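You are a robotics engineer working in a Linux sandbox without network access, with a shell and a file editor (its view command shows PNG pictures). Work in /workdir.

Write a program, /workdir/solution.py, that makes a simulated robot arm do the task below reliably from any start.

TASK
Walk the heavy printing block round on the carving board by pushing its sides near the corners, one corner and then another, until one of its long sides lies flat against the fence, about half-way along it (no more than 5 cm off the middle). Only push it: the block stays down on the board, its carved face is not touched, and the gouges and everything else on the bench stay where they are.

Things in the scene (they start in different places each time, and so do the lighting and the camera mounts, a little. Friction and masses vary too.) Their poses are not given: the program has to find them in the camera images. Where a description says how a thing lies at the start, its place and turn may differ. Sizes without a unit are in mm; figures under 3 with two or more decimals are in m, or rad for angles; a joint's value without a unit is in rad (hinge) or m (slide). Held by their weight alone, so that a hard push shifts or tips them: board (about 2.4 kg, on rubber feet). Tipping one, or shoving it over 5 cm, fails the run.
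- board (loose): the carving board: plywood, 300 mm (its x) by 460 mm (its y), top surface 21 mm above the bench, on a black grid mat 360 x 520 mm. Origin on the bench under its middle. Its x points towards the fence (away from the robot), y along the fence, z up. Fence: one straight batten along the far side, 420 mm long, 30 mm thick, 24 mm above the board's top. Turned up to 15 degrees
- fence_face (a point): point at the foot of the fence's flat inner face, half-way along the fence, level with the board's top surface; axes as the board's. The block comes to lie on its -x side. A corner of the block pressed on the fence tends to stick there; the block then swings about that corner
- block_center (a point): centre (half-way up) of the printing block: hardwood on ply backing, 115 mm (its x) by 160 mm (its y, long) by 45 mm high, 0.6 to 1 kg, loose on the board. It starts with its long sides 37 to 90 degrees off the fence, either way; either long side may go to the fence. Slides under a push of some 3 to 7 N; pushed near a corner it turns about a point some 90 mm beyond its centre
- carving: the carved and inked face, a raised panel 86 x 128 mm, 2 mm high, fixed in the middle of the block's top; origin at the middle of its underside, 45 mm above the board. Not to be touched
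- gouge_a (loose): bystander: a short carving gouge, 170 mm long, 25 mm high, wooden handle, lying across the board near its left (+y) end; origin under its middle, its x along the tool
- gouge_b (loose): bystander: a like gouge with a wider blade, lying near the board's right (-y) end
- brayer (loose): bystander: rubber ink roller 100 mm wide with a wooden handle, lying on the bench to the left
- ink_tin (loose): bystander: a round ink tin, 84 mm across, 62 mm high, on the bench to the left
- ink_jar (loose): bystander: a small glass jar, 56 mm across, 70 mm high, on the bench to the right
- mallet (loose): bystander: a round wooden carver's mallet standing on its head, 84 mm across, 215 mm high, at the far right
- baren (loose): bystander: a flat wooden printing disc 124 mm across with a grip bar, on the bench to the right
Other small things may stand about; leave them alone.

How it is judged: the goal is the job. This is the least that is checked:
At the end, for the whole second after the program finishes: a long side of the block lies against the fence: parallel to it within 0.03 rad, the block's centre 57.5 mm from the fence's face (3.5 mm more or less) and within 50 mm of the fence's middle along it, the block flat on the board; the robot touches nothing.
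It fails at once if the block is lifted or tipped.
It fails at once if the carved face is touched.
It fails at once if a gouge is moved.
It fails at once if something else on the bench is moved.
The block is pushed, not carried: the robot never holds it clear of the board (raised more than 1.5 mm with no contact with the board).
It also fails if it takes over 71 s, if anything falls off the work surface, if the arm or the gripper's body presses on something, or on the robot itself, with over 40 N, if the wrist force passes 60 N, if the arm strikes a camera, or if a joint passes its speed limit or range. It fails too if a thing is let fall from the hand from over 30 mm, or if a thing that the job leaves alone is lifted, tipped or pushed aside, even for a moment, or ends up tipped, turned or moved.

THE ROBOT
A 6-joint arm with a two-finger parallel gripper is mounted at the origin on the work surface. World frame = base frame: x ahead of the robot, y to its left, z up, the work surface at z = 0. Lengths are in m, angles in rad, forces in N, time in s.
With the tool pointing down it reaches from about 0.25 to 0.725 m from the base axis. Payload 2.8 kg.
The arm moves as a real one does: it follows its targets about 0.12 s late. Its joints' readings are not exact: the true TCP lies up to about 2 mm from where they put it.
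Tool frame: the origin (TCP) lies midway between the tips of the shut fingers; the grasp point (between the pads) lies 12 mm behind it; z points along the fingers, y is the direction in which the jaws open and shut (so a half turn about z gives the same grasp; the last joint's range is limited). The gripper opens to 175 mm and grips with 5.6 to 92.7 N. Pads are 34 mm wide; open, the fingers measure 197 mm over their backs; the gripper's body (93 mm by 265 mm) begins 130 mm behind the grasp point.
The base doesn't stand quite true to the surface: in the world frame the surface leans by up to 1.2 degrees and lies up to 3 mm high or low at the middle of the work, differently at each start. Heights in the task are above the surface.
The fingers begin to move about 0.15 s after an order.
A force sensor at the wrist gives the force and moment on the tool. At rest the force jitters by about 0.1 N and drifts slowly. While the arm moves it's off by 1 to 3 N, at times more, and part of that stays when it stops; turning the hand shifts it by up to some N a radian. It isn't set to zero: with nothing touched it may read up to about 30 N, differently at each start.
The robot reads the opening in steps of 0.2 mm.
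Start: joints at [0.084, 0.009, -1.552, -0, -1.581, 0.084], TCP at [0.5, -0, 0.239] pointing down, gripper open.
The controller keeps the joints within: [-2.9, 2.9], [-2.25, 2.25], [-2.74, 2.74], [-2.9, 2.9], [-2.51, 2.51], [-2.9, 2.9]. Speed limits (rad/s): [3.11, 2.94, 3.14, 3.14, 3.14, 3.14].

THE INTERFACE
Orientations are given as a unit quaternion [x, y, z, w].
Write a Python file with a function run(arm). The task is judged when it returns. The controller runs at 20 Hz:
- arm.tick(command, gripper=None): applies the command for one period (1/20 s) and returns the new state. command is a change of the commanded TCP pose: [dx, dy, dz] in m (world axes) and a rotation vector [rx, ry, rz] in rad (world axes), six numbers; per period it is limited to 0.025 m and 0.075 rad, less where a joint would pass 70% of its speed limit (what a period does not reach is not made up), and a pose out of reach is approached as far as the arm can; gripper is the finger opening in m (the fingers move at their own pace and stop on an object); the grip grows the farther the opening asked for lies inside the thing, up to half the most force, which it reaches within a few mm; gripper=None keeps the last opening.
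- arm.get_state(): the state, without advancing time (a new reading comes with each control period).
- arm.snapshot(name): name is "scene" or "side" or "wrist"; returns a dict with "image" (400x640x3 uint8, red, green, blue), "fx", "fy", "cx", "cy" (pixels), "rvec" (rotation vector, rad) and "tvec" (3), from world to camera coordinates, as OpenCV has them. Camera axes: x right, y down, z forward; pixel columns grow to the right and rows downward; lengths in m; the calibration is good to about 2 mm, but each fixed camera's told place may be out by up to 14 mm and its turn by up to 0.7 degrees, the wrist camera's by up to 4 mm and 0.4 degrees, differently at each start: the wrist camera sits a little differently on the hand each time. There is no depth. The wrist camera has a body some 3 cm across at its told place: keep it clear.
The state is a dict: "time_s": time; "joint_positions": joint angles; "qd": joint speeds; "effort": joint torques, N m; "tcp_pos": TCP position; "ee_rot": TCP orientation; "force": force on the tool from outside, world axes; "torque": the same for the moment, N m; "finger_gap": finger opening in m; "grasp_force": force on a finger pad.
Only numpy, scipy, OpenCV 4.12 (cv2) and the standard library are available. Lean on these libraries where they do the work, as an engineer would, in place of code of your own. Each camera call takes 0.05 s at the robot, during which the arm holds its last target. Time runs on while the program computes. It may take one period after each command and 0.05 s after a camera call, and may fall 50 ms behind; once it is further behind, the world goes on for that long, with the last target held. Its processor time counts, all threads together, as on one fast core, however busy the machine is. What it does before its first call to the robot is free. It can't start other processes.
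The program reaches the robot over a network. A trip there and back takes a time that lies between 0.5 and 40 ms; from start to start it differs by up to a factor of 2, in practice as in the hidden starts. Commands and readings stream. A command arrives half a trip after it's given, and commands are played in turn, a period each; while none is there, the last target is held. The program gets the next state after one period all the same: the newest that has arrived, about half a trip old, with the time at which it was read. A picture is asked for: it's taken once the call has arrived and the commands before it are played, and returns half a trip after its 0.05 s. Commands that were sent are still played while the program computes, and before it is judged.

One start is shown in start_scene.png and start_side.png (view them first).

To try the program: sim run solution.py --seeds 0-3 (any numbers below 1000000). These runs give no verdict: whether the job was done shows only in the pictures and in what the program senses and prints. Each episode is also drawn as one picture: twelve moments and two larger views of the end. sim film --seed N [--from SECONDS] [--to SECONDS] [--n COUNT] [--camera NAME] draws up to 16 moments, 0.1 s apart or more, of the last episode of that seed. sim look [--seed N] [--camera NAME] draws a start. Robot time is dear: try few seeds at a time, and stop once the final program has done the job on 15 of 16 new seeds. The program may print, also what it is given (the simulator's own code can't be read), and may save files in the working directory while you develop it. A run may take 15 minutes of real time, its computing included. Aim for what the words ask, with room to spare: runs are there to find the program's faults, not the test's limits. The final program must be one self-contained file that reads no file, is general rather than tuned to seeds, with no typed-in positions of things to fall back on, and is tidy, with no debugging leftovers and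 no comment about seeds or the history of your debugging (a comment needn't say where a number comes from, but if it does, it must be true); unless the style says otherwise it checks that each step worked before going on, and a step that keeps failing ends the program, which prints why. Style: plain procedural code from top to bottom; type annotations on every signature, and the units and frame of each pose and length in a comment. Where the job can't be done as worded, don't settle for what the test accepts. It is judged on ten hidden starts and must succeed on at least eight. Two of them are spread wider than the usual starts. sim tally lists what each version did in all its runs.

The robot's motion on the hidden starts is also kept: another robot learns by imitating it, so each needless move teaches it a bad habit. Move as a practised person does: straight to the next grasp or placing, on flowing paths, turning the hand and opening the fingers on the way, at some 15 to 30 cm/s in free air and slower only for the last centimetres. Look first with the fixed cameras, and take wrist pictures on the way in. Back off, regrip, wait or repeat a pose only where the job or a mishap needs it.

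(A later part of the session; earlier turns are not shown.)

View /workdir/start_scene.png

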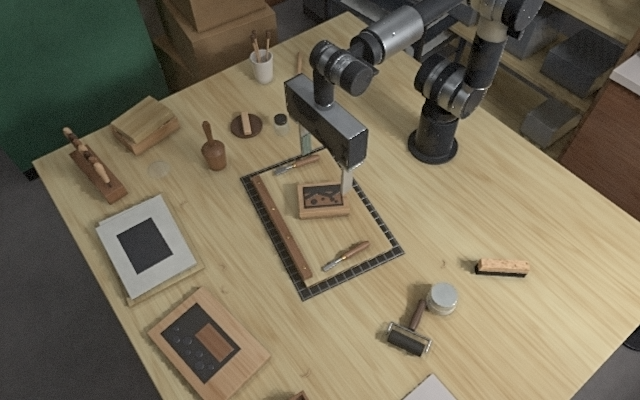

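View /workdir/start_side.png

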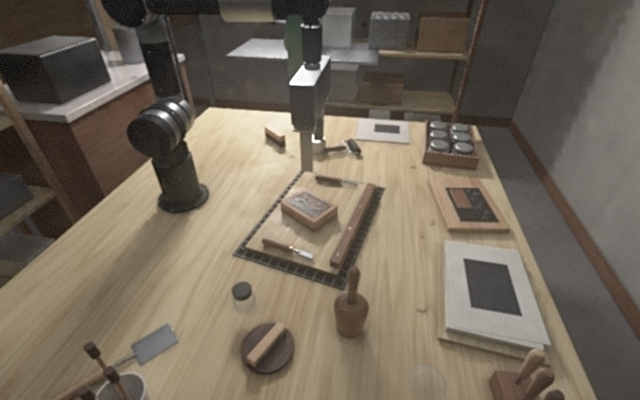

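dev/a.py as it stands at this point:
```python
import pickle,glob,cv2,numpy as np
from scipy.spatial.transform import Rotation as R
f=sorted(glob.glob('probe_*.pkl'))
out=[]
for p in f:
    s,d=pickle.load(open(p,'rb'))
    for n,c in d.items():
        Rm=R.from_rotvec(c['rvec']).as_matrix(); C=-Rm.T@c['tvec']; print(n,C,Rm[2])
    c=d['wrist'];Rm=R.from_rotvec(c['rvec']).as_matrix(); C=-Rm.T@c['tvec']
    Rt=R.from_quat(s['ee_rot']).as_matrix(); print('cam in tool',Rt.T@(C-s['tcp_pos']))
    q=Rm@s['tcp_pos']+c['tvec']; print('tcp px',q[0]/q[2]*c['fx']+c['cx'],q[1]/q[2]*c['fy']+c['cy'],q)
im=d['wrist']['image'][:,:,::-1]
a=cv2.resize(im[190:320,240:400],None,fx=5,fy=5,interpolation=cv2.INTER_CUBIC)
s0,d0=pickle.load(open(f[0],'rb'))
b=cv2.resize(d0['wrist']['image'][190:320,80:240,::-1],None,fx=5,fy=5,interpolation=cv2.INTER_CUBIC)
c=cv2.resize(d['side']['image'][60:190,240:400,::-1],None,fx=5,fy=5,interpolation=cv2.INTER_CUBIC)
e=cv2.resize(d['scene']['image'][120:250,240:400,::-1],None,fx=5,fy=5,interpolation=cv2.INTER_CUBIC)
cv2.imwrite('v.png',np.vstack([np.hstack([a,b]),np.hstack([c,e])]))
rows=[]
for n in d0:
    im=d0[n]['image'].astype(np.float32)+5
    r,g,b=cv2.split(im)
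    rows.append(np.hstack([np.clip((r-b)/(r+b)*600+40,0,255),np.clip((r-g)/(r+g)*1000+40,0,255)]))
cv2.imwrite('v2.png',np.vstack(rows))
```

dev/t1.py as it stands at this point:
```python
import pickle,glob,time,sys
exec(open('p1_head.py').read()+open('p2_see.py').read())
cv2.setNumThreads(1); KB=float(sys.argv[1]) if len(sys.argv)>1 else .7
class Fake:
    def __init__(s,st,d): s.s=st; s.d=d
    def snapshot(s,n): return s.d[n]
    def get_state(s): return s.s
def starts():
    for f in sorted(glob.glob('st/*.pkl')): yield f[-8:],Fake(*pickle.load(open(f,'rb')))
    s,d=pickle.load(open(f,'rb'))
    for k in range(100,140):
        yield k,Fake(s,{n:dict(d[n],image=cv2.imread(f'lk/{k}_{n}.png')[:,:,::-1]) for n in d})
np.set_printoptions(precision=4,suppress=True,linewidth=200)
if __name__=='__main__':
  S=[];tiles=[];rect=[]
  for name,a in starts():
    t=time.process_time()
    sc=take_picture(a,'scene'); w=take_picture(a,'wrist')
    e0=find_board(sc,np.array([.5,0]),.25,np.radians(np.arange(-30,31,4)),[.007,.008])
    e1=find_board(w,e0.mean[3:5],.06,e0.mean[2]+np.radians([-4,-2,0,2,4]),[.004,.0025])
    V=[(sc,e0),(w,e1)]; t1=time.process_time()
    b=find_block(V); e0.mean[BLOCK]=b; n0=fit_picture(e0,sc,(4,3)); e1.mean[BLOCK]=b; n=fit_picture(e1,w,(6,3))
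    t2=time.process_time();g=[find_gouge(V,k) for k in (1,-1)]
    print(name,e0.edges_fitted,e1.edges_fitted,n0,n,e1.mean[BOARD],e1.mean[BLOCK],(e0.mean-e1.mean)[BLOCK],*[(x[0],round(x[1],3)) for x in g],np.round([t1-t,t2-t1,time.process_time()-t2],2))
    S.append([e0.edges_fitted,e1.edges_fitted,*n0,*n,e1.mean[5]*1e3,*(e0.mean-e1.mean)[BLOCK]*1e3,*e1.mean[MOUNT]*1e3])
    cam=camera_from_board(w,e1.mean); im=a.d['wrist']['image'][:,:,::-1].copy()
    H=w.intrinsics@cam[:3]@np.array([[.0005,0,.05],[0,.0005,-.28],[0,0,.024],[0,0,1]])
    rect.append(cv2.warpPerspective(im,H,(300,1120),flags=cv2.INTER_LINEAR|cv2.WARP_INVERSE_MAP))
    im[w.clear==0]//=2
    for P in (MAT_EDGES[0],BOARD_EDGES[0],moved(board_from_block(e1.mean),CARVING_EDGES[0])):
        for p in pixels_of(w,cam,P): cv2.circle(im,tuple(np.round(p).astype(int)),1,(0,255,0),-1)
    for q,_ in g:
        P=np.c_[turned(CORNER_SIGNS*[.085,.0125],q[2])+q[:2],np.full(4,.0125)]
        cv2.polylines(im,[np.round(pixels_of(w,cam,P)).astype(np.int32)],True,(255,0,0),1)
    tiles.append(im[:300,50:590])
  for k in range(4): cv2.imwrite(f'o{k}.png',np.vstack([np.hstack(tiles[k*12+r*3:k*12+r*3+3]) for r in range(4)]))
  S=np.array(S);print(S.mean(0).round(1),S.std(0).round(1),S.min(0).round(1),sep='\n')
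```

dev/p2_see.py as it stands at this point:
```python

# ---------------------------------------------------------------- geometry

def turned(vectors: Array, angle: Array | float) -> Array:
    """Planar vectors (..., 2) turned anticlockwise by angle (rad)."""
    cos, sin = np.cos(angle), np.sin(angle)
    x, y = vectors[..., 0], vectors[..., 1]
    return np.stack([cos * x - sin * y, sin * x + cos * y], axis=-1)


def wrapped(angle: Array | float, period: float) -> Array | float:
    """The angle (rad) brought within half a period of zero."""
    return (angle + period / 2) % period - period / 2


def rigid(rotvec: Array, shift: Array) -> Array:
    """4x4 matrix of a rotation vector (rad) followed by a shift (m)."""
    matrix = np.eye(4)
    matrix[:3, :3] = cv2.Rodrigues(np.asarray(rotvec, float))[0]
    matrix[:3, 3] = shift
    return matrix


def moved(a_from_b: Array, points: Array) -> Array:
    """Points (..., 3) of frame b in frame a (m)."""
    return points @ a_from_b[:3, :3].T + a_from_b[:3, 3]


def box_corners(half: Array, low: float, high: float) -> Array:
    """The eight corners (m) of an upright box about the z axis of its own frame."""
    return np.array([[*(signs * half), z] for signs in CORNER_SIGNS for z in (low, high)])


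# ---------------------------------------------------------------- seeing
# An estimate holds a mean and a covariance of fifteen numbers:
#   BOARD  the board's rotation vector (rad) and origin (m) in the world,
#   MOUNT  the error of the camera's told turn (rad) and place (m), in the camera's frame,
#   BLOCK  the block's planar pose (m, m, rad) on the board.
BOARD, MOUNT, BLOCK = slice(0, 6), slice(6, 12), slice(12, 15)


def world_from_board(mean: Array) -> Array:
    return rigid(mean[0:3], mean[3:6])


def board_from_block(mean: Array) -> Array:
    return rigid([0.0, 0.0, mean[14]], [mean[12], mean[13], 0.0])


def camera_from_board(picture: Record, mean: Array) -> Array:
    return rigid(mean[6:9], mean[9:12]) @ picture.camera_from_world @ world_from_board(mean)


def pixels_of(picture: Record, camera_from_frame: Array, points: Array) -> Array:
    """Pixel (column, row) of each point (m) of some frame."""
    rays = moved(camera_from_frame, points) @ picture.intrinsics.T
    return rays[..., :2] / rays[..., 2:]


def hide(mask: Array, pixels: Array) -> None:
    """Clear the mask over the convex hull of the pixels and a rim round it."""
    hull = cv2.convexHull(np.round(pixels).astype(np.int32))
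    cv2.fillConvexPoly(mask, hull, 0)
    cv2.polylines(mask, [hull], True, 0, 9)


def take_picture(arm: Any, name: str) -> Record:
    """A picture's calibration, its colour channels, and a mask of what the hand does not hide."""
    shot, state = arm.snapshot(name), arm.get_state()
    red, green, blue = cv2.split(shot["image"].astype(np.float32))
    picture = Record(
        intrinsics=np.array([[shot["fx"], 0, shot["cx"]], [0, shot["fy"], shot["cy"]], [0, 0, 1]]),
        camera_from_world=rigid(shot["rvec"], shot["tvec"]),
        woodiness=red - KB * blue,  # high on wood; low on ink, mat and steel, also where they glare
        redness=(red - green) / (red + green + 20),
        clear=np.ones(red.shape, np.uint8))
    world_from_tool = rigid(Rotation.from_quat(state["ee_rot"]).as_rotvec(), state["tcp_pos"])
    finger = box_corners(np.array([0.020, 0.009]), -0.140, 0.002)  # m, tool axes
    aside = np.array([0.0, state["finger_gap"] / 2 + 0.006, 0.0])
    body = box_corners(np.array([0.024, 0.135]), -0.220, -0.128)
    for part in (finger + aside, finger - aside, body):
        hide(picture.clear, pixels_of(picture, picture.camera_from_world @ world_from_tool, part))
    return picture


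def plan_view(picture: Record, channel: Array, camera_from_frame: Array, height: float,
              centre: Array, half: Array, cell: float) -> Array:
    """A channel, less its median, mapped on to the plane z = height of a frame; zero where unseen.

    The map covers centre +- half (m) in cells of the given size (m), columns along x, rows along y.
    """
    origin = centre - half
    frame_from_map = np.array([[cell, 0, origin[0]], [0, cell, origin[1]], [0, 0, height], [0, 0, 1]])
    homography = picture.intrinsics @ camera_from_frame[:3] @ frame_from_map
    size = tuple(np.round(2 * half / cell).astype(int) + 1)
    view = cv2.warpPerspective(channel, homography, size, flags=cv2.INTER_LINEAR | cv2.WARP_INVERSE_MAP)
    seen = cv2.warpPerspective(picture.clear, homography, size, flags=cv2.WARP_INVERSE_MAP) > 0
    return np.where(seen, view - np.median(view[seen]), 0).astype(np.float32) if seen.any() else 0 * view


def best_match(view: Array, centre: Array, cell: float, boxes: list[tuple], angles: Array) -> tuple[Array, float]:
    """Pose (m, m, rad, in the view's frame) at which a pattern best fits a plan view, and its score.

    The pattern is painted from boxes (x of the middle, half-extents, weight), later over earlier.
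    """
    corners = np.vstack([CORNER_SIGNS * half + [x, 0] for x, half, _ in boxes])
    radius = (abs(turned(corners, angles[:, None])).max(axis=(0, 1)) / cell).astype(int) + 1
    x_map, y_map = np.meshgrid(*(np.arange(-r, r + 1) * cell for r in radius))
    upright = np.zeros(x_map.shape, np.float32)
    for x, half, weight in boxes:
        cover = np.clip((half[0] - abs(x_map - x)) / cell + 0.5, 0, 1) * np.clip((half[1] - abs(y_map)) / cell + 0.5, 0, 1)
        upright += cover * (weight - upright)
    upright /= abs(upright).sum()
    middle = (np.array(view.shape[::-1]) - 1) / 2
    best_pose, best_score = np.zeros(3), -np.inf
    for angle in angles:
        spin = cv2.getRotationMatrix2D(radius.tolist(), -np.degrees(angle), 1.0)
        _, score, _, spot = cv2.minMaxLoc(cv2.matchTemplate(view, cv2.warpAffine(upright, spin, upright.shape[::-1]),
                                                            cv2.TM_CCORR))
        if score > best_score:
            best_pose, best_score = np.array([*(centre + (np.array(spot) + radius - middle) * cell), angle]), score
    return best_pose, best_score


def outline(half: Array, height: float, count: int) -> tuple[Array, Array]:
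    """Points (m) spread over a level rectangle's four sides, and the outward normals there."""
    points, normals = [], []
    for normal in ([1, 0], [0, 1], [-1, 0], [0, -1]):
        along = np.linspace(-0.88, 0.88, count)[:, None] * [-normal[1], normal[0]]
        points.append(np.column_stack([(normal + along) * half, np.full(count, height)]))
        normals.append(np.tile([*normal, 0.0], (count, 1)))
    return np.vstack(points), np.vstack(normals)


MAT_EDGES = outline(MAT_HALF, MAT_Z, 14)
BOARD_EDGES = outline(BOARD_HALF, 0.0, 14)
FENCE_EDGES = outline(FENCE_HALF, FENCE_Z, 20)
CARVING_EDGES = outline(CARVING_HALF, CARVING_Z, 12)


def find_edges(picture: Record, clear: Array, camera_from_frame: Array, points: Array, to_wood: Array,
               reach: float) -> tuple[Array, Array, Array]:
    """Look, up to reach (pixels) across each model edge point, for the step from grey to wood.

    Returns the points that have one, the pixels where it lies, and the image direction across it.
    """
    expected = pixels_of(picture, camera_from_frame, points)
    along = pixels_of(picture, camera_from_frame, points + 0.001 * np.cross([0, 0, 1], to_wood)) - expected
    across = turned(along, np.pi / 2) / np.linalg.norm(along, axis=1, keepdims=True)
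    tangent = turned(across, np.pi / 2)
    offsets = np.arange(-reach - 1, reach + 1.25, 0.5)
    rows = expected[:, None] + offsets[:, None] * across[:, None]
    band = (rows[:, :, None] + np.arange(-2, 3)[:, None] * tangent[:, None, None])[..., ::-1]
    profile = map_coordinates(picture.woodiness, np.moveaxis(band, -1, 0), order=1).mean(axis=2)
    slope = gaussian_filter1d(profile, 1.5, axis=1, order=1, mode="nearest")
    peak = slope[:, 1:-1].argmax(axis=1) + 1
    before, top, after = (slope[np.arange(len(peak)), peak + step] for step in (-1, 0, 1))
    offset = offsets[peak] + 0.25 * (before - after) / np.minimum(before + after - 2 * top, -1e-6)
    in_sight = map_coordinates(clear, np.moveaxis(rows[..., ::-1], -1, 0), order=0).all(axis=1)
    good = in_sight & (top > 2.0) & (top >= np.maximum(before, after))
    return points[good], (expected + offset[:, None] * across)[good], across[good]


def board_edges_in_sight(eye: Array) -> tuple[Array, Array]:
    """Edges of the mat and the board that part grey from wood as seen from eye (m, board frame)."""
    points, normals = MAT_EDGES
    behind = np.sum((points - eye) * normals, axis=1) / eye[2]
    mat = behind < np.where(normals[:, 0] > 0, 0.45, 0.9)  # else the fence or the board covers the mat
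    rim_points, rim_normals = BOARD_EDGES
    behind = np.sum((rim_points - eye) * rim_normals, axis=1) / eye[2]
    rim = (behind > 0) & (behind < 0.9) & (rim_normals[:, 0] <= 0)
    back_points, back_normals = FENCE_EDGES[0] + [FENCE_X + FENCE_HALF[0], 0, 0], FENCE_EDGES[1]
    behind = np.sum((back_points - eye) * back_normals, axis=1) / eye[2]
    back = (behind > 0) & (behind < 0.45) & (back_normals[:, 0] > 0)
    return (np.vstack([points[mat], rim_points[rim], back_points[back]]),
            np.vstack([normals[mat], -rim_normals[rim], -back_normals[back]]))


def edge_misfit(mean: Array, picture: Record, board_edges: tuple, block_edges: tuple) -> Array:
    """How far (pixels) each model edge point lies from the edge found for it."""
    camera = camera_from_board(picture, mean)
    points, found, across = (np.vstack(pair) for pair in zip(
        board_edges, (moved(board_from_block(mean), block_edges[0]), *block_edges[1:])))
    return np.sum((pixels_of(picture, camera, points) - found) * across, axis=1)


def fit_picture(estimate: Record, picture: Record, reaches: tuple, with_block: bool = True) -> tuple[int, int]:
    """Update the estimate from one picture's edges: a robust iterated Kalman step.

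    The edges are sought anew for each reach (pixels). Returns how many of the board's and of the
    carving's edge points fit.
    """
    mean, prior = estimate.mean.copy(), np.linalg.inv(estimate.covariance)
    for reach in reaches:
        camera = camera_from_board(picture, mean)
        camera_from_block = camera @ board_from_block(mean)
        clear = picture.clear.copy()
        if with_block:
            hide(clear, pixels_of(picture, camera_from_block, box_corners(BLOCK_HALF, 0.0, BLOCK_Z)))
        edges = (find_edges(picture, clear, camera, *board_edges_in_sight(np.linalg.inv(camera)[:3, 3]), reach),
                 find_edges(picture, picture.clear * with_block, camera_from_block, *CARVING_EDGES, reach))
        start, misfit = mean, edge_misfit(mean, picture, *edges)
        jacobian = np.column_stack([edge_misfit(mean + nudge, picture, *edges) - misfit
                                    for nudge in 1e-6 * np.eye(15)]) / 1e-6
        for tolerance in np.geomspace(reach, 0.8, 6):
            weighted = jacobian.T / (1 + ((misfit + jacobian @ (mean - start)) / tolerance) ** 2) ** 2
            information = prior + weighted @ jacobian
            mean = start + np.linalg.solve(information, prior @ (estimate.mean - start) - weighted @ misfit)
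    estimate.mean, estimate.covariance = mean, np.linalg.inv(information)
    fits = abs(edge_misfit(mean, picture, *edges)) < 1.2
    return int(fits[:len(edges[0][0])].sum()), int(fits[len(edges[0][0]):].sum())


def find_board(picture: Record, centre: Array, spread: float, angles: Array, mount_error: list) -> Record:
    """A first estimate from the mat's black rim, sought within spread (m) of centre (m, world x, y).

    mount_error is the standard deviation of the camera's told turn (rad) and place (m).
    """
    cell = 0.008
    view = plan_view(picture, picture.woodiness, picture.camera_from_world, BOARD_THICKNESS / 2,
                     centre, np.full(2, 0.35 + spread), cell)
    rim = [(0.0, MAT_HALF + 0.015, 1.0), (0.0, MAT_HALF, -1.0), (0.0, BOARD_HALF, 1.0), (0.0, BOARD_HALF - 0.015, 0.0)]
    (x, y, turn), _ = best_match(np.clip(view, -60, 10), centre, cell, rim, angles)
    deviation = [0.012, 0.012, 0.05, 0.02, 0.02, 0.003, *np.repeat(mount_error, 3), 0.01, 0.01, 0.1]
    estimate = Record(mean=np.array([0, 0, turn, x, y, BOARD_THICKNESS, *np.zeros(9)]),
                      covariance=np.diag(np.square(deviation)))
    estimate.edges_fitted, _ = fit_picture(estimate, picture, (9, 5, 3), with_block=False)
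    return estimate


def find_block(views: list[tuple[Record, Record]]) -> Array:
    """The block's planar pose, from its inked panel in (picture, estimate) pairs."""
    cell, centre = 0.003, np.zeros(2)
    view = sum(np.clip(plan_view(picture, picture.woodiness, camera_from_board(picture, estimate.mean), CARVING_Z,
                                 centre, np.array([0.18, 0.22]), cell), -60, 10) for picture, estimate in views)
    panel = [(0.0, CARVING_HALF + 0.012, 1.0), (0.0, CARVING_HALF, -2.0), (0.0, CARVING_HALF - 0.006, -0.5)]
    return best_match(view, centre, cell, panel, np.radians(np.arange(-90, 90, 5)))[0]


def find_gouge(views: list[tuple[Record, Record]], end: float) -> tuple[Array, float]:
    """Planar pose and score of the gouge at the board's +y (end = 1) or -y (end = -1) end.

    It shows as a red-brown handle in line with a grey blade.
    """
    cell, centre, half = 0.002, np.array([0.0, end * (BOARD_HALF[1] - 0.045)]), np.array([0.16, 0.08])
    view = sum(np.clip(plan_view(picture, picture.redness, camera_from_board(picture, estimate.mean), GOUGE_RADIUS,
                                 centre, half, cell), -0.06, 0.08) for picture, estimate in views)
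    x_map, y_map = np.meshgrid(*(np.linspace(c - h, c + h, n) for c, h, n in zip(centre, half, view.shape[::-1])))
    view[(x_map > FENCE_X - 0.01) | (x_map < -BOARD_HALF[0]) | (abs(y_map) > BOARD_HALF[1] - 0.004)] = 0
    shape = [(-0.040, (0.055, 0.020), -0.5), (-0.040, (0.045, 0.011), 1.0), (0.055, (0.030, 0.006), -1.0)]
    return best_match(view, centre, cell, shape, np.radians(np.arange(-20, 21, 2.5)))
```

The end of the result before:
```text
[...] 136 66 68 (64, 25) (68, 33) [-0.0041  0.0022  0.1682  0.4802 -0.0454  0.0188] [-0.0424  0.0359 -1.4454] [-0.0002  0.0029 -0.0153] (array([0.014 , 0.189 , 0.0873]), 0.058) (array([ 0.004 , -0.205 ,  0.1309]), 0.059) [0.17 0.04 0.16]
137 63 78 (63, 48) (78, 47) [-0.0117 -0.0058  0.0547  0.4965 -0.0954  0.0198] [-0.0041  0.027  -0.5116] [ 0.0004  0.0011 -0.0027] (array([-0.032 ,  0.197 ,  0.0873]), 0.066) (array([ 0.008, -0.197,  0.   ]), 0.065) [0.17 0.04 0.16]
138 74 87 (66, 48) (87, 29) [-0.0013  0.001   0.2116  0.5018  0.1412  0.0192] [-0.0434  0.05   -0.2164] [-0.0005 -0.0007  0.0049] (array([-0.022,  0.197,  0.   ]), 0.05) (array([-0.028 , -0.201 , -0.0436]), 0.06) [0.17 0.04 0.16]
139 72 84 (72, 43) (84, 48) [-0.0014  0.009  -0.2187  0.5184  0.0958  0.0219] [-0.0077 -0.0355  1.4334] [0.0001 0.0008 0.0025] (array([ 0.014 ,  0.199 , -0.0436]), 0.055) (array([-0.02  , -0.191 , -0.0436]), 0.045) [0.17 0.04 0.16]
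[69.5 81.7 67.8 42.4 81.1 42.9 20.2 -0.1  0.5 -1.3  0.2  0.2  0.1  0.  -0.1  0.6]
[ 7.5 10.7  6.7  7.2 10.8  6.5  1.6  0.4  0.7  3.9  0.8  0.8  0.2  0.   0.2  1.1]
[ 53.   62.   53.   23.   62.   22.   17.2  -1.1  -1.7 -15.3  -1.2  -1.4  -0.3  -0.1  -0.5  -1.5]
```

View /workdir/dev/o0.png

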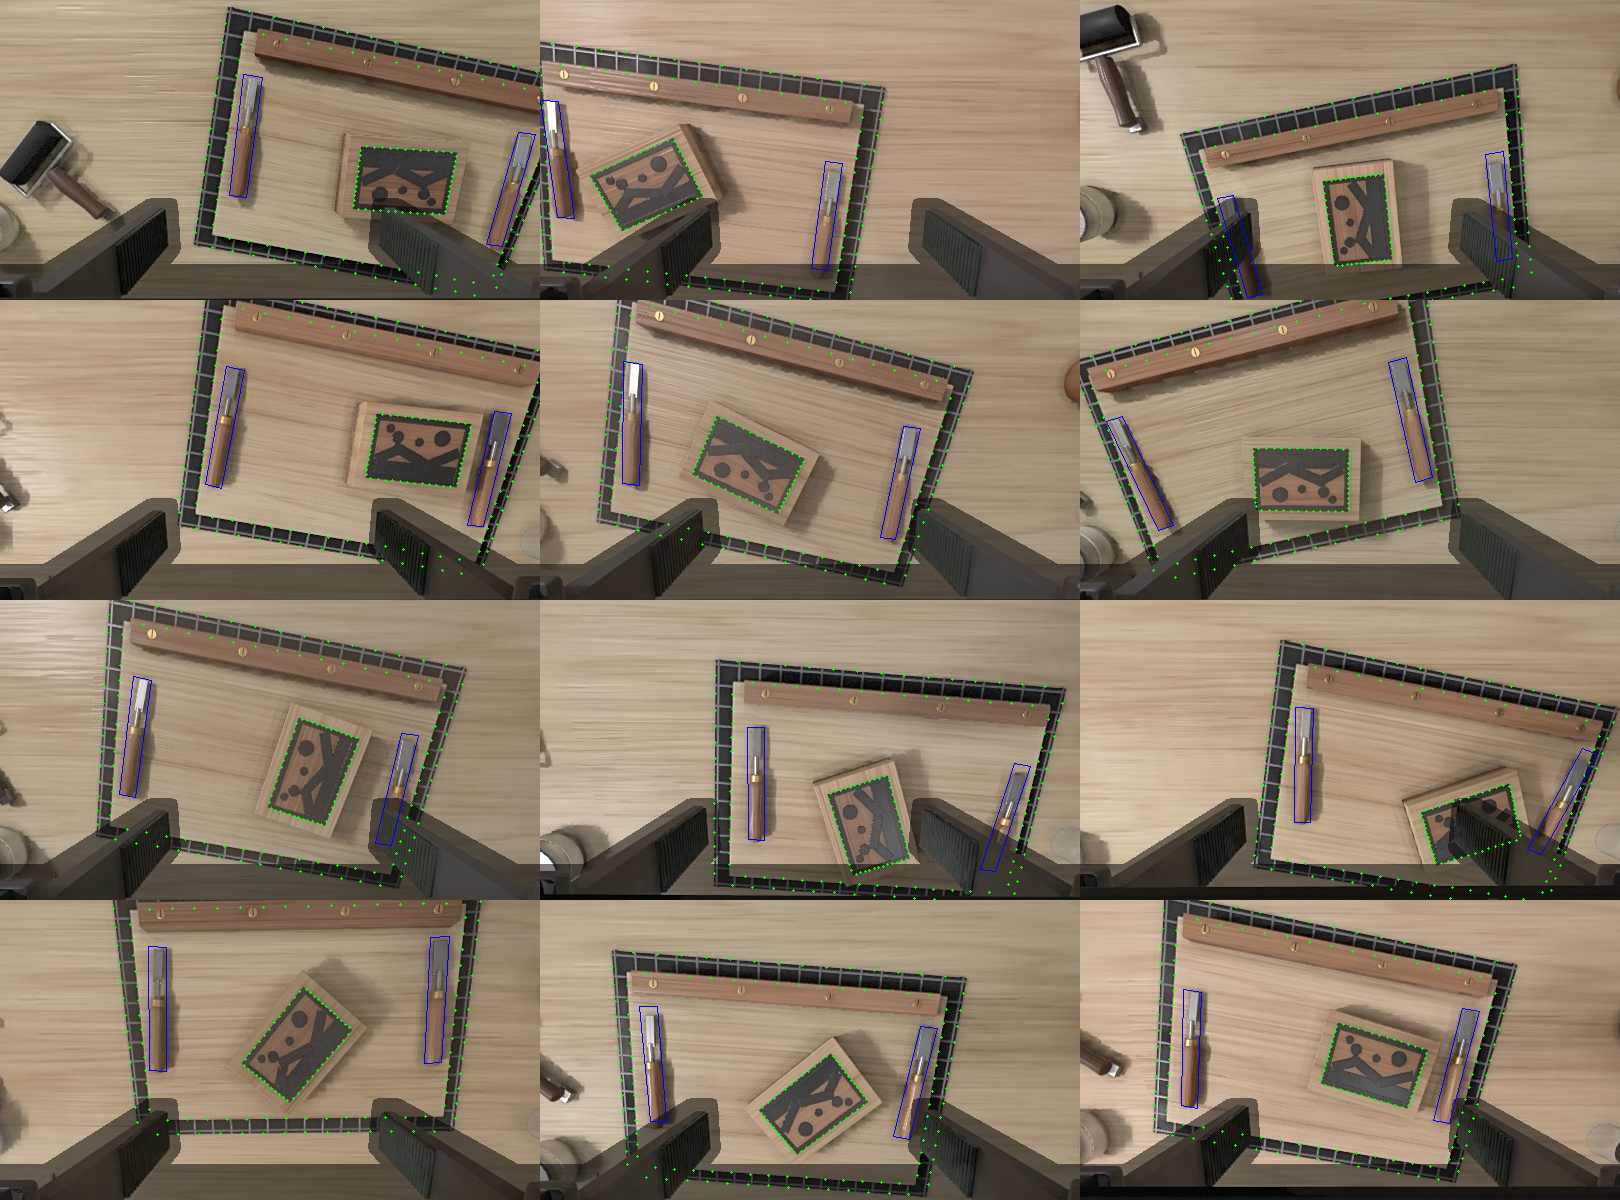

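```bash
cd /workdir/dev; sed -i 's/red - KB \* blue/red - 0.75 * blue/' p2_see.py
cat > p3_plan.py <<'E'


# ---------------------------------------------------------------- planning the pushes
# A contact is a point on the block's side and the side's inward normal, both in the block frame.
# A wall is a line the block must not cross: (outward normal x, y, distance in m), board frame.
# Costs are in seconds, or what a risk is worth in seconds.
GYRATION = 0.073  # m: a push passing r from the centre turns the block about a point GYRATION^2 / r beyond it
CORNER_INSET = 0.022  # m from the corner to the point pushed
CONTACTS = [Record(point=(side * np.array([-y, x]) * (1 - CORNER_INSET / BLOCK_HALF) - [x, y]) * BLOCK_HALF,
                   inward=np.array([x, y], float), spin=-side)
            for x, y in ([1, 0], [0, 1], [-1, 0], [0, -1]) for side in (1, -1)]
TRAVELS = np.arange(0.0, 0.241, 0.008)  # m of finger travel at which a push may end
PLANNED_SLANTS = np.radians([-14.0, 0.0, 14.0])  # of the force to the side's normal
STEERED_SLANTS = np.radians(np.arange(-24.0, 24.1, 2.0))
TABLE_AXES = (np.arange(-0.10, 0.071, 0.01), np.arange(-0.12, 0.121, 0.01), np.radians(np.arange(-90, 91, 5)))
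NEW_PUSH_COST, TRAVEL_COST, HOPELESS = 3.0, 12.0, 60.0


def walls_of(gouges: Array) -> Array:
    """Walls along the fence, the board's near edge and the two gouges (planar poses, +y one first)."""
    walls = [[1.0, 0.0, FENCE_X], [-1.0, 0.0, BOARD_HALF[0]]]
    for pose, end in zip(gouges, (1, -1)):
        normal = turned(np.array([0.0, end]), pose[2])
        walls.append([*normal, normal @ pose[:2] - GOUGE_RADIUS])
    return np.array(walls)


def gaps(poses: Array, walls: Array) -> Array:
    """Distance (m) from the block at planar poses (..., 3) to each wall (..., 4)."""
    turn = poses[..., 2:] - np.arctan2(walls[:, 1], walls[:, 0])
    extent = BLOCK_HALF[0] * abs(np.cos(turn)) + BLOCK_HALF[1] * abs(np.sin(turn))
    return walls[:, 2] - poses[..., :2] @ walls[:, :2].T - extent


def push_motion(contact: Record, slants: Array) -> tuple[Array, Array, Array]:
    """Block velocity, its turn rate (rad/m) and the finger's direction, per m of finger travel (block frame)."""
    force, lever = turned(contact.inward, slants), turned(contact.point, np.pi / 2)
    rate = force @ lever / GYRATION ** 2
    finger = force + rate[..., None] * lever
    speed = np.linalg.norm(finger, axis=-1)
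    return force / speed[..., None], rate / speed, finger / speed[..., None]


def push_paths(poses: Array, contact: Record, slants: Array) -> Array:
    """The block's planar poses (..., slant, travel, 3) along pushes from the planar poses (..., 3)."""
    velocity, rate, _ = push_motion(contact, slants)
    turn = rate[:, None] * TRAVELS
    chord = turned(velocity[:, None], turn / 2) * (TRAVELS * np.sinc(turn / (2 * np.pi)))[..., None]
    start = poses[..., None, None, :]
    return np.concatenate([start[..., :2] + turned(chord, start[..., 2]), start[..., 2:] + turn[..., None]], axis=-1)


def swing_left(poses: Array, contact: Record) -> Array:
    """The turn (rad) this contact must still give the block for the pushed side to square up to the fence."""
    heading = poses[..., 2] + np.arctan2(contact.inward[1], contact.inward[0])
    return -contact.spin * wrapped(heading, 2 * np.pi)


def landing_cost(poses: Array, contact: Record) -> Array:
    """Cost of swinging the block flat about the corner with which it meets the fence at these poses."""
    swing = swing_left(poses, contact)
    pivot_y = poses[..., 1] + turned(-np.sign(contact.point) * BLOCK_HALF, poses[..., 2])[..., 1]
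    off_middle = pivot_y - contact.spin * BLOCK_HALF[1]
    cost = ((off_middle / 0.022) ** 2 + (off_middle / 0.030) ** 6 + TRAVEL_COST * 0.18 * abs(swing)
            + (np.maximum(swing - 0.35, 0) / 0.15) ** 2 + (np.maximum(0.12 - swing, 0) / 0.08) ** 2)
    return np.where((contact.inward[0] != 0) & (swing > 0), cost, HOPELESS)


def push_costs(paths: Array, contact: Record, walls: Array, table: Array) -> tuple[Array, Array]:
    """Cost of finishing the job if a push ends at each pose of the paths, and whether it lands there."""
    gap = gaps(paths, walls)
    risk = [3.0, 3.0, 10.0, 10.0] * np.exp(np.minimum(([0.0, 0.0, 0.010, 0.010] - gap) / 0.006, 8))
    risk = np.maximum.accumulate(risk, axis=-2) - risk[..., :1, :]
    awkward = np.maximum(abs(swing_left(paths, contact)) - np.radians(105), 0) * 30  # the wrist's range
    so_far = TRAVEL_COST * TRAVELS + risk[..., 1:].sum(axis=-1) + np.maximum.accumulate(awkward, axis=-1)
    values = (paths[..., 0], paths[..., 1], wrapped(paths[..., 2], np.pi))
    index = [(value - axis[0]) / (axis[1] - axis[0]) for value, axis in zip(values, TABLE_AXES)]
    go_on = risk[..., 0] + map_coordinates(table, index, order=1, cval=HOPELESS)
    touching = gap[..., 0] < 0.002
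    land = np.where(touching & (touching.cumsum(axis=-1) == 1), landing_cost(paths, contact), np.inf)
    return so_far + np.minimum(go_on, land), land < go_on


def cost_table() -> Array:
    """Cost still to go from each planar pose of a grid, with gouges taken to lie along the board's ends."""
    poses = np.stack(np.meshgrid(*TABLE_AXES, indexing="ij"), axis=-1)
    walls = walls_of(np.array([[0.0, end * (BOARD_HALF[1] - 0.035), 0.0] for end in (1, -1)]))
    table = np.full(poses.shape[:-1], HOPELESS)
    for _ in range(4):
        best = [push_costs(push_paths(poses, contact, PLANNED_SLANTS), contact, walls, table)[0].min(axis=(-2, -1))
                for contact in CONTACTS]
        table = gaussian_filter(np.minimum(NEW_PUSH_COST + np.min(best, axis=0), HOPELESS), 0.4, mode="nearest")
    return table


def best_push(pose: Array, contact: Record, slants: Array, walls: Array, table: Array, shortest: float) -> Record:
    """The best push at one contact from a planar pose: it lands or travels at least shortest (m)."""
    paths = push_paths(pose, contact, slants)
    cost, lands = push_costs(paths, contact, walls, table)
    cost += 4.0 * slants[:, None] ** 2 + np.where(lands | (TRAVELS >= shortest), 0, np.inf)
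    slant, end = np.unravel_index(cost.argmin(), cost.shape)
    return Record(contact=contact, cost=cost[slant, end], lands=lands[slant, end], travel=TRAVELS[end],
                  direction=push_motion(contact, slants)[2][slant], path=paths[slant, :end + 1])


def choose_push(pose: Array, hand_turn: float, walls: Array, table: Array) -> Record:
    """The best next push from a planar pose, with the hand now turned by hand_turn (rad, board frame)."""
    slants = np.linspace(PLANNED_SLANTS[0], PLANNED_SLANTS[-1], 9)
    pushes = [best_push(pose, contact, slants, walls, table, 0.015) for contact in CONTACTS]
    return min(pushes, key=lambda push: push.cost + 0.5 * abs(hand_at(pose, push.contact, 0.0)[2] - hand_turn))


HAND_LEAD = 0.22  # rad the hand is turned in from the side's normal, so that one edge of the tips touches


def tip_edge(contact: Record) -> Array:
    """From the TCP to the edge of the tips that touches (m, along and to the left of the hand's heading)."""
    return TIP_HALF * [1, -contact.spin]


def hand_at(pose: Array, contact: Record, stand_off: float) -> Array:
    """Planar pose of the hand stand_off (m) short of a contact on the block at a planar pose."""
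    turn = contact.spin * (HAND_LEAD - swing_left(pose, contact))
    edge = pose[:2] + turned(contact.point - stand_off * contact.inward, pose[2])
    return np.array([*(edge - turned(tip_edge(contact), turn)), turn])


def pushed(pose: Array, contact: Record, start: Array, end: Array) -> Array:
    """The block's planar pose after the finger's edge has gone from start to end (m, board frame)."""
    pose, count = pose.copy(), int(np.linalg.norm(end - start) / 0.002) + 1
    for edge in np.linspace(start, end, count + 1)[1:]:
        point = turned(edge - pose[:2], -pose[2])
        if (point - contact.point) @ contact.inward > 0:
            lever = turned(point, np.pi / 2)
            step = turned((end - start) / count, -pose[2])
            rate = lever @ step / (GYRATION ** 2 + lever @ lever)
            pose += [*turned(step - rate * lever, pose[2]), rate]
            pose[0] += min(gaps(pose, np.array([[1.0, 0.0, FENCE_X]]))[0], 0.0)
    return pose
E
cat > t2.py <<'E'
import time
exec(open('p1_head.py').read()+open('p2_see.py').read()+open('p3_plan.py').read())
np.set_printoptions(precision=3,suppress=True,linewidth=200)
t=time.time();T=cost_table();print(time.time()-t)
rng=np.random.default_rng(0); W=walls_of(np.array([[0,.195,0],[0,-.195,0]]))
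N=[];Y=[]
for k in range(300):
    p=np.array([rng.uniform(-.07,.01),rng.uniform(-.08,.08),rng.uniform(-1.57,1.57)])
    if gaps(p,W).min()<.005: continue
    p0=p;h=0;s=[];g=1
    for n in range(8):
        t=time.time();u=choose_push(p,h,W,T);dt=time.time()-t;p=u.path[-1];h=hand_at(p,u.contact,0)[2];g=min(g,gaps(u.path,W)[:,2:].min())
        s.append((CONTACTS.index(u.contact) if 0 else [i for i,c in enumerate(CONTACTS) if c is u.contact][0],int(u.travel*1e3)))
        if u.lands:break
    N.append(n+1)
    if k<30 or n>2: print(p0,s,p,round(g,3),round(u.cost,1))
print(np.bincount(N),dt)
E
OMP_NUM_THREADS=1 python3 t2.py
```

```text
45.239108085632324
[-0.019 -0.037 -1.441] [(0, 64), (4, 152)] [ 0.038 -0.011 -2.794] 0.034 3.0
[-0.021  0.037  0.137] [(7, 96), (0, 72)] [ 0.047 -0.017  0.185] 0.055 1.4
[ 0.005  0.051 -1.561] [(5, 40), (1, 136)] [ 0.031  0.016 -0.466] 0.032 4.0
[-0.001 -0.075  0.721] [(0, 56)] [ 0.035 -0.062  0.414] 0.01 5.8
[-0.056  0.058  0.13 ] [(0, 120), (1, 56)] [ 0.042  0.026 -0.26 ] 0.037 1.4
[-0.046 -0.012 -1.481] [(1, 72), (3, 112), (1, 56)] [ 0.051  0.005 -0.131] 0.042 1.0
[-0.021 -0.019  1.561] [(0, 104), (6, 88), (0, 48)] [ 0.051 -0.011  0.142] 0.055 0.9
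[0.008 0.03  0.472] [(6, 32), (0, 64)] [ 0.058 -0.001  0.036] 0.055 2.2
[-0.015 -0.018 -1.146] [(0, 104), (4, 200)] [ 0.051 -0.009 -3.01 ] 0.027 2.7
[-0.012  0.004 -0.596] [(2, 16), (1, 88)] [ 0.052  0.    -0.116] 0.07 1.5
[-0.031  0.062  1.363] [(1, 40), (5, 232)] [ 0.055 -0.003  3.057] 0.037 3.3
[-0.041  0.011 -0.559] [(2, 48), (1, 112)] [ 0.05   0.018 -0.155] 0.046 2.0
[-0.022 -0.026 -0.34 ] [(2, 56), (1, 72)] [ 0.053  0.008 -0.117] 0.062 1.3
[ 0.001 -0.044  0.387] [(1, 24), (0, 48)] [ 0.044 -0.029  0.254] 0.043 1.6
[-0.051  0.06  -1.386] [(1, 224)] [ 0.056 -0.013 -0.058] 0.051 4.1
[-0.043 -0.056 -0.156] [(1, 104), (0, 32)] [ 0.043 -0.032  0.264] 0.039 1.6
[-0.006 -0.043 -1.407] [(0, 64), (4, 184)] [ 0.045 -0.013 -2.925] 0.025 2.7
[-0.038 -0.048 -1.285] [(0, 56), (4, 224)] [ 0.053  0.008 -3.045] 0.043 3.4
[-0.024 -0.032  0.54 ] [(1, 24), (0, 104)] [ 0.053 -0.011  0.096] 0.052 1.7
[-0.054  0.071 -0.424] [(0, 72), (1, 112)] [ 0.046  0.02  -0.23 ] 0.015 2.0
[-0.035  0.073 -0.   ] [(7, 136), (0, 80)] [ 0.051 -0.013  0.141] 0.03 1.4
[-0.036  0.019  1.555] [(5, 96), (7, 88), (5, 56)] [0.047 0.01  2.948] 0.061 1.2
[ 0.006 -0.006  0.809] [(0, 96)] [0.047 0.023 0.191] 0.069 6.8
[-0.03   0.005  0.897] [(6, 56), (0, 80)] [ 0.049 -0.015  0.162] 0.059 1.5
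[-0.037  0.038  0.663] [(7, 32), (6, 64), (0, 64)] [ 0.049 -0.014  0.165] 0.047 1.3
[ 0.005 -0.062  0.719] [(0, 56)] [ 0.036 -0.047  0.387] 0.023 2.5
[  0  54 162  38] 0.0038318634033203125
```

```bash
cd /workdir/dev; python3 - <<'E'
s=open('p3_plan.py').read()
s=s.replace('''    turn = poses[..., 2:] - np.arctan2(walls[:, 1], walls[:, 0])
    extent = BLOCK_HALF[0] * abs(np.cos(turn)) + BLOCK_HALF[1] * abs(np.sin(turn))
''','''    turn = (poses[..., 2:] - np.arctan2(walls[:, 1], walls[:, 0])).astype(np.float32)
    extent = BLOCK_HALF[0] * abs(np.cos(turn)) + BLOCK_HALF[1] * abs(np.sin(turn))
''')
s=s.replace('''    land = np.where(touching & (touching.cumsum(axis=-1) == 1), landing_cost(paths, contact), np.inf)
''','''    first_touch = touching & (touching.cumsum(axis=-1) == 1)
    land = np.full(go_on.shape, np.inf)
    land[first_touch] = landing_cost(paths[first_touch], contact)
''').replace("for _ in range(4):\n        best","for _ in range(3):\n        best")
open('p3_plan.py','w').write(s)
E
cat > p4_move.py <<'E'


# ---------------------------------------------------------------- moving
# The robot record holds the arm, its latest state, the estimate, and the hand's commanded pose:
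# TCP x, y, z (m) and heading (rad) in the world, with the fingers pointing straight down.
PERIOD, SHUT = 0.05, 0.001  # s per command; m between the shut fingers
AIR_SPEED, TURN_SPEED, PUSH_SPEED, TOUCH_SPEED, SEAT_SPEED = 0.24, 1.2, 0.07, 0.045, 0.010  # m/s, but rad/s to turn
STAND_OFF = 0.014  # m between the tips and the block while they pass it
LOW_Z, OVER_GOUGE_Z, OVER_BLOCK_Z = 0.018, 0.034, 0.075  # m, the tips above the board's top
TIP_RADIUS = float(np.hypot(*TIP_HALF))
FORCE_LIMIT, SEAT_FORCE = 20.0, 4.0  # N: the most any move may meet; the rise that marks the fence


class Failure(Exception):
    """A step failed and the job cannot go on."""


def hand_in_world(mean: Array, planar: Array, height: float) -> Array:
    """World hand pose from a planar pose and a height (m) above the board."""
    return np.array([*moved(world_from_board(mean), np.array([*planar[:2], height])), planar[2] + mean[2]])


def hand_on_board(mean: Array, hand: Array) -> tuple[Array, float]:
    """Planar pose and height (m) above the board of a world hand pose."""
    x, y, z = moved(np.linalg.inv(world_from_board(mean)), hand[:3])
    return np.array([x, y, hand[3] - mean[2]]), z


def edge_on_board(mean: Array, hand: Array, contact: Record) -> Array:
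    """Where the touching edge of the tips lies (m, board frame) at a world hand pose."""
    planar, _ = hand_on_board(mean, hand)
    return planar[:2] + turned(tip_edge(contact), planar[2])


def hand_of(world_from_tool: Array) -> Array:
    """World hand pose of a tool frame."""
    return np.array([*world_from_tool[:3, 3], np.arctan2(world_from_tool[1, 0], world_from_tool[0, 0])])


def step_to(robot: Record, hand: Array) -> None:
    """Command a world hand pose for one period."""
    change = hand - robot.hand
    robot.state = robot.arm.tick([*change[:3], 0.0, 0.0, change[3]], SHUT)
    robot.hand = hand


def look(robot: Record, contact: Record | None = None) -> bool:
    """Update the estimate from a wrist picture; True if the block was seen. Give the contact while pushing."""
    picture, estimate = take_picture(robot.arm, "wrist"), robot.estimate
    hand = hand_of(np.linalg.inv(picture.camera_from_world) @ robot.camera_from_tool)
    if contact is not None:
        start, end = (edge_on_board(estimate.mean, pose, contact) for pose in (robot.hand_at_estimate, hand))
        estimate.mean[BLOCK] = pushed(estimate.mean[BLOCK], contact, start, end)
    robot.hand_at_estimate = hand
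    drift = [0.0003] * 3 + [0.0004] * 3 + [0.0] * 6 + [0.004, 0.004, 0.05]  # rad and m, as the estimate
    estimate.covariance = estimate.covariance + np.diag(np.square(drift))
    return fit_picture(estimate, picture, (9, 4))[1] >= 14


def block_ahead(robot: Record, contact: Record) -> Array:
    """The block's planar pose once the pushing hand has reached its commanded pose."""
    mean = robot.estimate.mean
    return pushed(mean[BLOCK], contact, *(edge_on_board(mean, pose, contact)
                                          for pose in (robot.hand_at_estimate, robot.hand)))


def safe_height(points: Array, walls: Array, margin: float) -> float:
    """Lowest height (m) for the tips at TCP places (m, board frame), margin (m) clear of fence and gouges."""
    room = walls[:, 2] - points @ walls[:, :2].T - TIP_RADIUS
    return LOW_Z if room[:, [0, 2, 3]].min() > margin else OVER_GOUGE_Z


def route_past(block: Array, start: Array, end: Array, height: float, walls: Array) -> tuple[list, float]:
    """Shortest way from start to end (m, board frame): straight, round a corner of the block, or over it.

    Returns the points on the way and the height (m, at least the one given) to pass them at.
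    """
    corners = block[:2] + turned(CORNER_SIGNS * (BLOCK_HALF + TIP_RADIUS + STAND_OFF), block[2])
    routes = []
    for points in ([start, end], *([start, corner, end] for corner in corners)):
        line = np.vstack([np.linspace(a, b, 20) for a, b in zip(points, points[1:])])
        outside = np.maximum(abs(turned(line - block[:2], -block[2])) - BLOCK_HALF, 0)
        beside = np.linalg.norm(outside, axis=1).min() > TIP_RADIUS + STAND_OFF / 2
        level = max(height, safe_height(line, walls, 0.015) if beside else OVER_BLOCK_Z)
        routes.append((np.linalg.norm(np.diff(points, axis=0), axis=1).sum() + 2 * level, points, level))
    return min(routes, key=lambda route: route[0])[1:]


def smooth_path(points: list, speeds: list, heading: float, stop: bool) -> Array:
    """Hand poses, one per period, from rest through world points (m) at a speed (m/s) per leg.

    The first point is a hand pose. The hand turns to heading (rad) on the legs at AIR_SPEED.
    """
    places, speeds = np.array([point[:3] for point in points]), np.array(speeds)
    times = np.linalg.norm(np.diff(places, axis=0), axis=1) / speeds + 1e-6
    turning = times * (speeds == AIR_SPEED) / times[speeds == AIR_SPEED].sum()
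    headings = points[0][3] + (heading - points[0][3]) * np.cumsum([0, *turning])
    clock = np.cumsum([0, *np.maximum(times, abs(np.diff(headings)) / TURN_SPEED)])
    ticks = np.linspace(0, clock[-1], int(np.ceil(clock[-1] / PERIOD)) + 1)
    path = np.column_stack([np.interp(ticks, clock, column) for column in (*places.T, headings)])
    path = np.pad(path, ((4, 0), (0, 0)), mode="edge")
    path = np.pad(path, ((0, 4), (0, 0)), mode="edge") if stop else np.vstack([path, 2 * path[-1] - path[-2:-4:-1]])
    window = np.array([1, 2, 2, 2, 1]) / 8
    return np.column_stack([np.convolve(column, window, "valid") for column in path.T])[1:]


def back_off(robot: Record, block: Array, contact: Record) -> Array:
    """World hand pose STAND_OFF back from the side it is touching on the block at a planar pose."""
    planar, height = hand_on_board(robot.estimate.mean, robot.hand)
    planar[:2] -= STAND_OFF * turned(contact.inward, block[2])
    return hand_in_world(robot.estimate.mean, planar, height)


def go_to_push(robot: Record, block: Array, push: Record, walls: Array) -> float:
    """Bring the tips up to the push's contact, looking on the way. Returns their height (m) above the board."""
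    mean, contact = robot.estimate.mean, push.contact
    track = np.array([hand_at(pose, contact, off)[:2] for pose in push.path for off in (0.0, STAND_OFF)])
    height = safe_height(track, walls, 0.012)
    ready = hand_at(block, contact, STAND_OFF)
    goal = hand_in_world(mean, hand_at(block, contact, 0.004), height)
    if robot.touching is None:
        points, speeds = [robot.hand, hand_in_world(mean, ready, OVER_BLOCK_Z + 0.01)], [AIR_SPEED]
    else:
        back = back_off(robot, block, robot.touching)
        planar, level = hand_on_board(mean, back)
        way, level = route_past(block, planar[:2], ready[:2], max(level, height), walls)
        points = [robot.hand, back, *(hand_in_world(mean, np.array([*point, 0.0]), level) for point in way)]
        speeds = [0.1] + [AIR_SPEED] * len(way)
    path = smooth_path([*points, hand_in_world(mean, ready, height), goal], [*speeds, 0.16, TOUCH_SPEED], goal[3], False)

    looks = {len(path) // 3, len(path) - 12} if robot.touching is None else {4}
    shift, wanted_shift, free_force = np.zeros(4), np.zeros(4), robot.state["force"]
    for index, hand in enumerate(path):
        shift += 0.4 * (wanted_shift - shift)
        step_to(robot, hand + shift)
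        if index in looks:
            look(robot, robot.touching if index == 4 and False else None)
            mean = robot.estimate.mean
            wanted_shift = hand_in_world(mean, hand_at(mean[BLOCK], contact, 0.004), height) - goal
        if np.linalg.norm(robot.state["force"] - free_force) > FORCE_LIMIT:
            raise Failure("the hand met something on its way to the block")
    if robot.state["finger_gap"] > SHUT + 0.003:
        raise Failure("the fingers did not shut")
    robot.hand_at_estimate = robot.hand
    return height


def run_push(robot: Record, push: Record, height: float, walls: Array, table: Array) -> bool:
    """Push, steering after each wrist picture, until another corner serves better or the block is seated.

    Returns whether the block met the fence.
    """
    contact, free_force = push.contact, robot.state["force"]
    block, speed, left, since_look, unseen = robot.estimate.mean[BLOCK], TOUCH_SPEED, push.travel + 0.004, 0.0, 0
    direction, loads, seat_travel = contact.inward, [], 0.0
    while push.lands or left > 0.001:
        mean = robot.estimate.mean
        fence_gap, swing = gaps(block, walls)[0], swing_left(block, contact)
        to_seat = FENCE_X - block[0] - turned(contact.point, block[2])[0] - 2 * BLOCK_HALF[0]
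        seating = push.lands and to_seat < 0.005
        if push.lands and (fence_gap < 0.003 or seating):
            wanted = turned(contact.inward, -contact.spin * min(0.4, 0.1 + 4 * abs(swing)))
        else:
            wanted = push.direction
        direction = direction + 0.4 * (wanted - direction)
        distance = to_seat - 0.005 if push.lands else left
        speed = min(PUSH_SPEED, speed + 0.01, max(np.sqrt(0.3 * max(distance, 0)), SEAT_SPEED))
        edge = edge_on_board(mean, robot.hand, contact)
        step = turned(direction, block[2]) * speed * PERIOD
        block = pushed(block, contact, edge, edge + step)
        planar, level = hand_on_board(mean, robot.hand)
        turn = planar[2] + np.clip(0.5 * (hand_at(block, contact, 0.0)[2] - planar[2]), -0.04, 0.04)
        planar = np.array([*(edge + step - turned(tip_edge(contact), turn)), turn])
        step_to(robot, hand_in_world(mean, planar, level + np.clip(height - level, -0.0002, 0.0002)))
        left, since_look = left - speed * PERIOD, since_look + speed * PERIOD

        force = robot.state["force"] - free_force
        load = -turned(force[:2], -mean[2])[0]
        if np.linalg.norm(force) > FORCE_LIMIT:
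            return seating
        if seating:
            seat_travel += speed * PERIOD
            if load > np.median(loads[-10:] or [load]) + SEAT_FORCE or seat_travel > 0.014:
                return True
        else:
            loads.append(load)
        if since_look > 0.022 and not seating and (push.lands or left > 0.006):
            unseen = 0 if look(robot, contact) else unseen + 1
            if unseen > 1:
                return False
            block, since_look = block_ahead(robot, contact), 0.0
            if not push.lands or gaps(block, walls)[0] > 0.006:
                push = best_push(block, contact, STEERED_SLANTS, walls, table, 0.0)
                left = push.travel
    return False


def withdraw(robot: Record, block: Array) -> None:
    """Take the hand back from the block at a planar pose and up, to rest."""
    back = back_off(robot, block, robot.touching)
    for hand in smooth_path([robot.hand, back, back + [0, 0, 0.07, 0]], [0.1, AIR_SPEED], robot.hand[3], True):
        step_to(robot, hand)
    robot.touching = None


# ---------------------------------------------------------------- the job

def survey(arm: Any) -> tuple[Record, Array]:
    """Find the board, the block and the gouges. Returns the robot record and the walls."""
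    scene, wrist = take_picture(arm, "scene"), take_picture(arm, "wrist")
    state = arm.tick(np.zeros(6), SHUT)
    world_from_tool = rigid(Rotation.from_quat(state["ee_rot"]).as_rotvec(), state["tcp_pos"])
    coarse = find_board(scene, state["tcp_pos"][:2], 0.28, np.radians(np.arange(-28, 29, 4)), [0.007, 0.008])
    estimate = find_board(wrist, coarse.mean[3:5], 0.06, coarse.mean[2] + np.radians([-3, 0, 3]), [0.004, 0.0025])
    if min(coarse.edges_fitted, estimate.edges_fitted) < 30:
        raise Failure("the board was not found")
    views = [(scene, coarse), (wrist, estimate)]
    coarse.mean[BLOCK] = estimate.mean[BLOCK] = find_block(views)
    if fit_picture(coarse, scene, (4, 3))[1] + fit_picture(estimate, wrist, (6, 3))[1] < 30:
        raise Failure("the block was not found")
    gouges, scores = zip(*(find_gouge(views, end) for end in (1, -1)))
    if min(scores) < 0.008:
        raise Failure("a gouge was not found")
    hand = hand_of(world_from_tool)
    robot = Record(arm=arm, state=state, estimate=estimate, hand=hand, hand_at_estimate=hand, touching=None,
                   camera_from_tool=wrist.camera_from_world @ world_from_tool)
    return robot, walls_of(np.array(gouges))


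def walk_block(arm: Any, table: Array) -> None:
    robot, walls = survey(arm)
    block = robot.estimate.mean[BLOCK]
    for count in range(1, 9):
        push = choose_push(block, robot.hand[3] - robot.estimate.mean[2], walls, table)
        height = go_to_push(robot, block, push, walls)
        robot.touching = push.contact
        met_fence = run_push(robot, push, height, walls, table)
        block = robot.estimate.mean[BLOCK] = block_ahead(robot, push.contact)
        if met_fence:
            withdraw(robot, block)
            if not look(robot):
                raise Failure("the block is no longer in sight")
            block = robot.estimate.mean[BLOCK]
            gap, skew = FENCE_X - BLOCK_HALF[0] - block[0], wrapped(block[2], np.pi)
            if abs(gap) < 0.0025 and abs(skew) < 0.015 and abs(block[1]) < 0.045:
                print(f"Done in {count} pushes: gap {1000 * gap:.1f} mm, skew {skew:.3f} rad, "
                      f"{1000 * block[1]:.0f} mm off the fence's middle.")
                return
        if robot.state["time_s"] > 58:
            break
    raise Failure("the block does not come to lie against the fence")


def run(arm: Any) -> None:
    table = cost_table()
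    try:
        walk_block(arm, table)
    except Failure as failure:
        print(f"Stopped: {failure}.")
E
cat > wrap.py <<'E'

import pickle, time as _t
_run=run; LOG=[]
class _A:
    def __init__(s,a): s.a=a
    def get_state(s): return s.a.get_state()
    def tick(s,c,g=None):
        st=s.a.tick(c,g); LOG.append(('tick',np.array(c),st)); return st
    def snapshot(s,n):
        d=s.a.snapshot(n); LOG.append(('snap',n,d,s.a.get_state())); return d
_fit=fit_picture
def fit_picture(e,p,r,with_block=True):
    m=e.mean.copy(); n=_fit(e,p,r,with_block); LOG.append(('fit',m,e.mean.copy(),n)); return n
_rp=run_push
def run_push(robot,push,*a):
    LOG.append(('push',push.contact.point,push.contact.inward,push.contact.spin,push.travel,push.lands,push.path[-1],a))
    r=_rp(robot,push,*a); LOG.append(('end',r)); 
    print('push',push.contact.inward,push.contact.spin,push.travel,push.lands,a[0],'from',push.path[0].round(3),'plan',push.path[-1].round(3),'got',block_ahead(robot,push.contact).round(3),round(robot.state['time_s'],1))
    return r
def run(arm):
    try: _run(_A(arm))
    finally:
        b=[l for l in LOG if l[0]=='fit'][-1][2]; n='/workdir/dev/log/%03d_%03d.pkl'%(b[3]*1000,b[4]*1000%1000); print(n)
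        pickle.dump(LOG,open(n,'wb'))
E
cat > build.sh <<'E'
cd /workdir/dev; cat p1_head.py p2_see.py p3_plan.py p4_move.py > ../solution.py; cat ../solution.py wrap.py > dbg.py
E
mkdir -p log; sh build.sh; cd ..; time sim run dev/dbg.py --seeds 3
```

```text
seed 3: ran (12.27 s, 0.24 s of it while the program computed)
  peaks (forces smoothed over 0.04 s; joint_speed as a share of its limit): {'wrist_N': 22.86, 'joint_speed': 0.45}
  printed:
    push [0. 1.] 1 0.064 False 0.018 from [-0.011  0.008 -0.928] plan [ 0.02   0.029 -0.546] got [ 0.009  0.027 -0.692] 2.8
    push [1. 0.] 1 0.07200000000000001 True 0.018 from [ 0.009  0.027 -0.692] plan [ 0.043  0.007 -0.235] got [0.061 0.021 0.02 ] 7.2
    push [1. 0.] -1 0.0 True 0.018 from [0.061 0.021 0.02 ] plan [0.061 0.021 0.02 ] got [ 0.061  0.02  -0.019] 10.2
    Done in 3 pushes: gap -0.4 mm, skew 0.000 rad, 21 mm off the fence's middle.
    /workdir/dev/log/545_014.pkl
seed 3 drawn, picture: /workdir/pics/film_11_3.png
1 run

real	0m34.345s
user	0m0.052s
sys	0m0.008s
```

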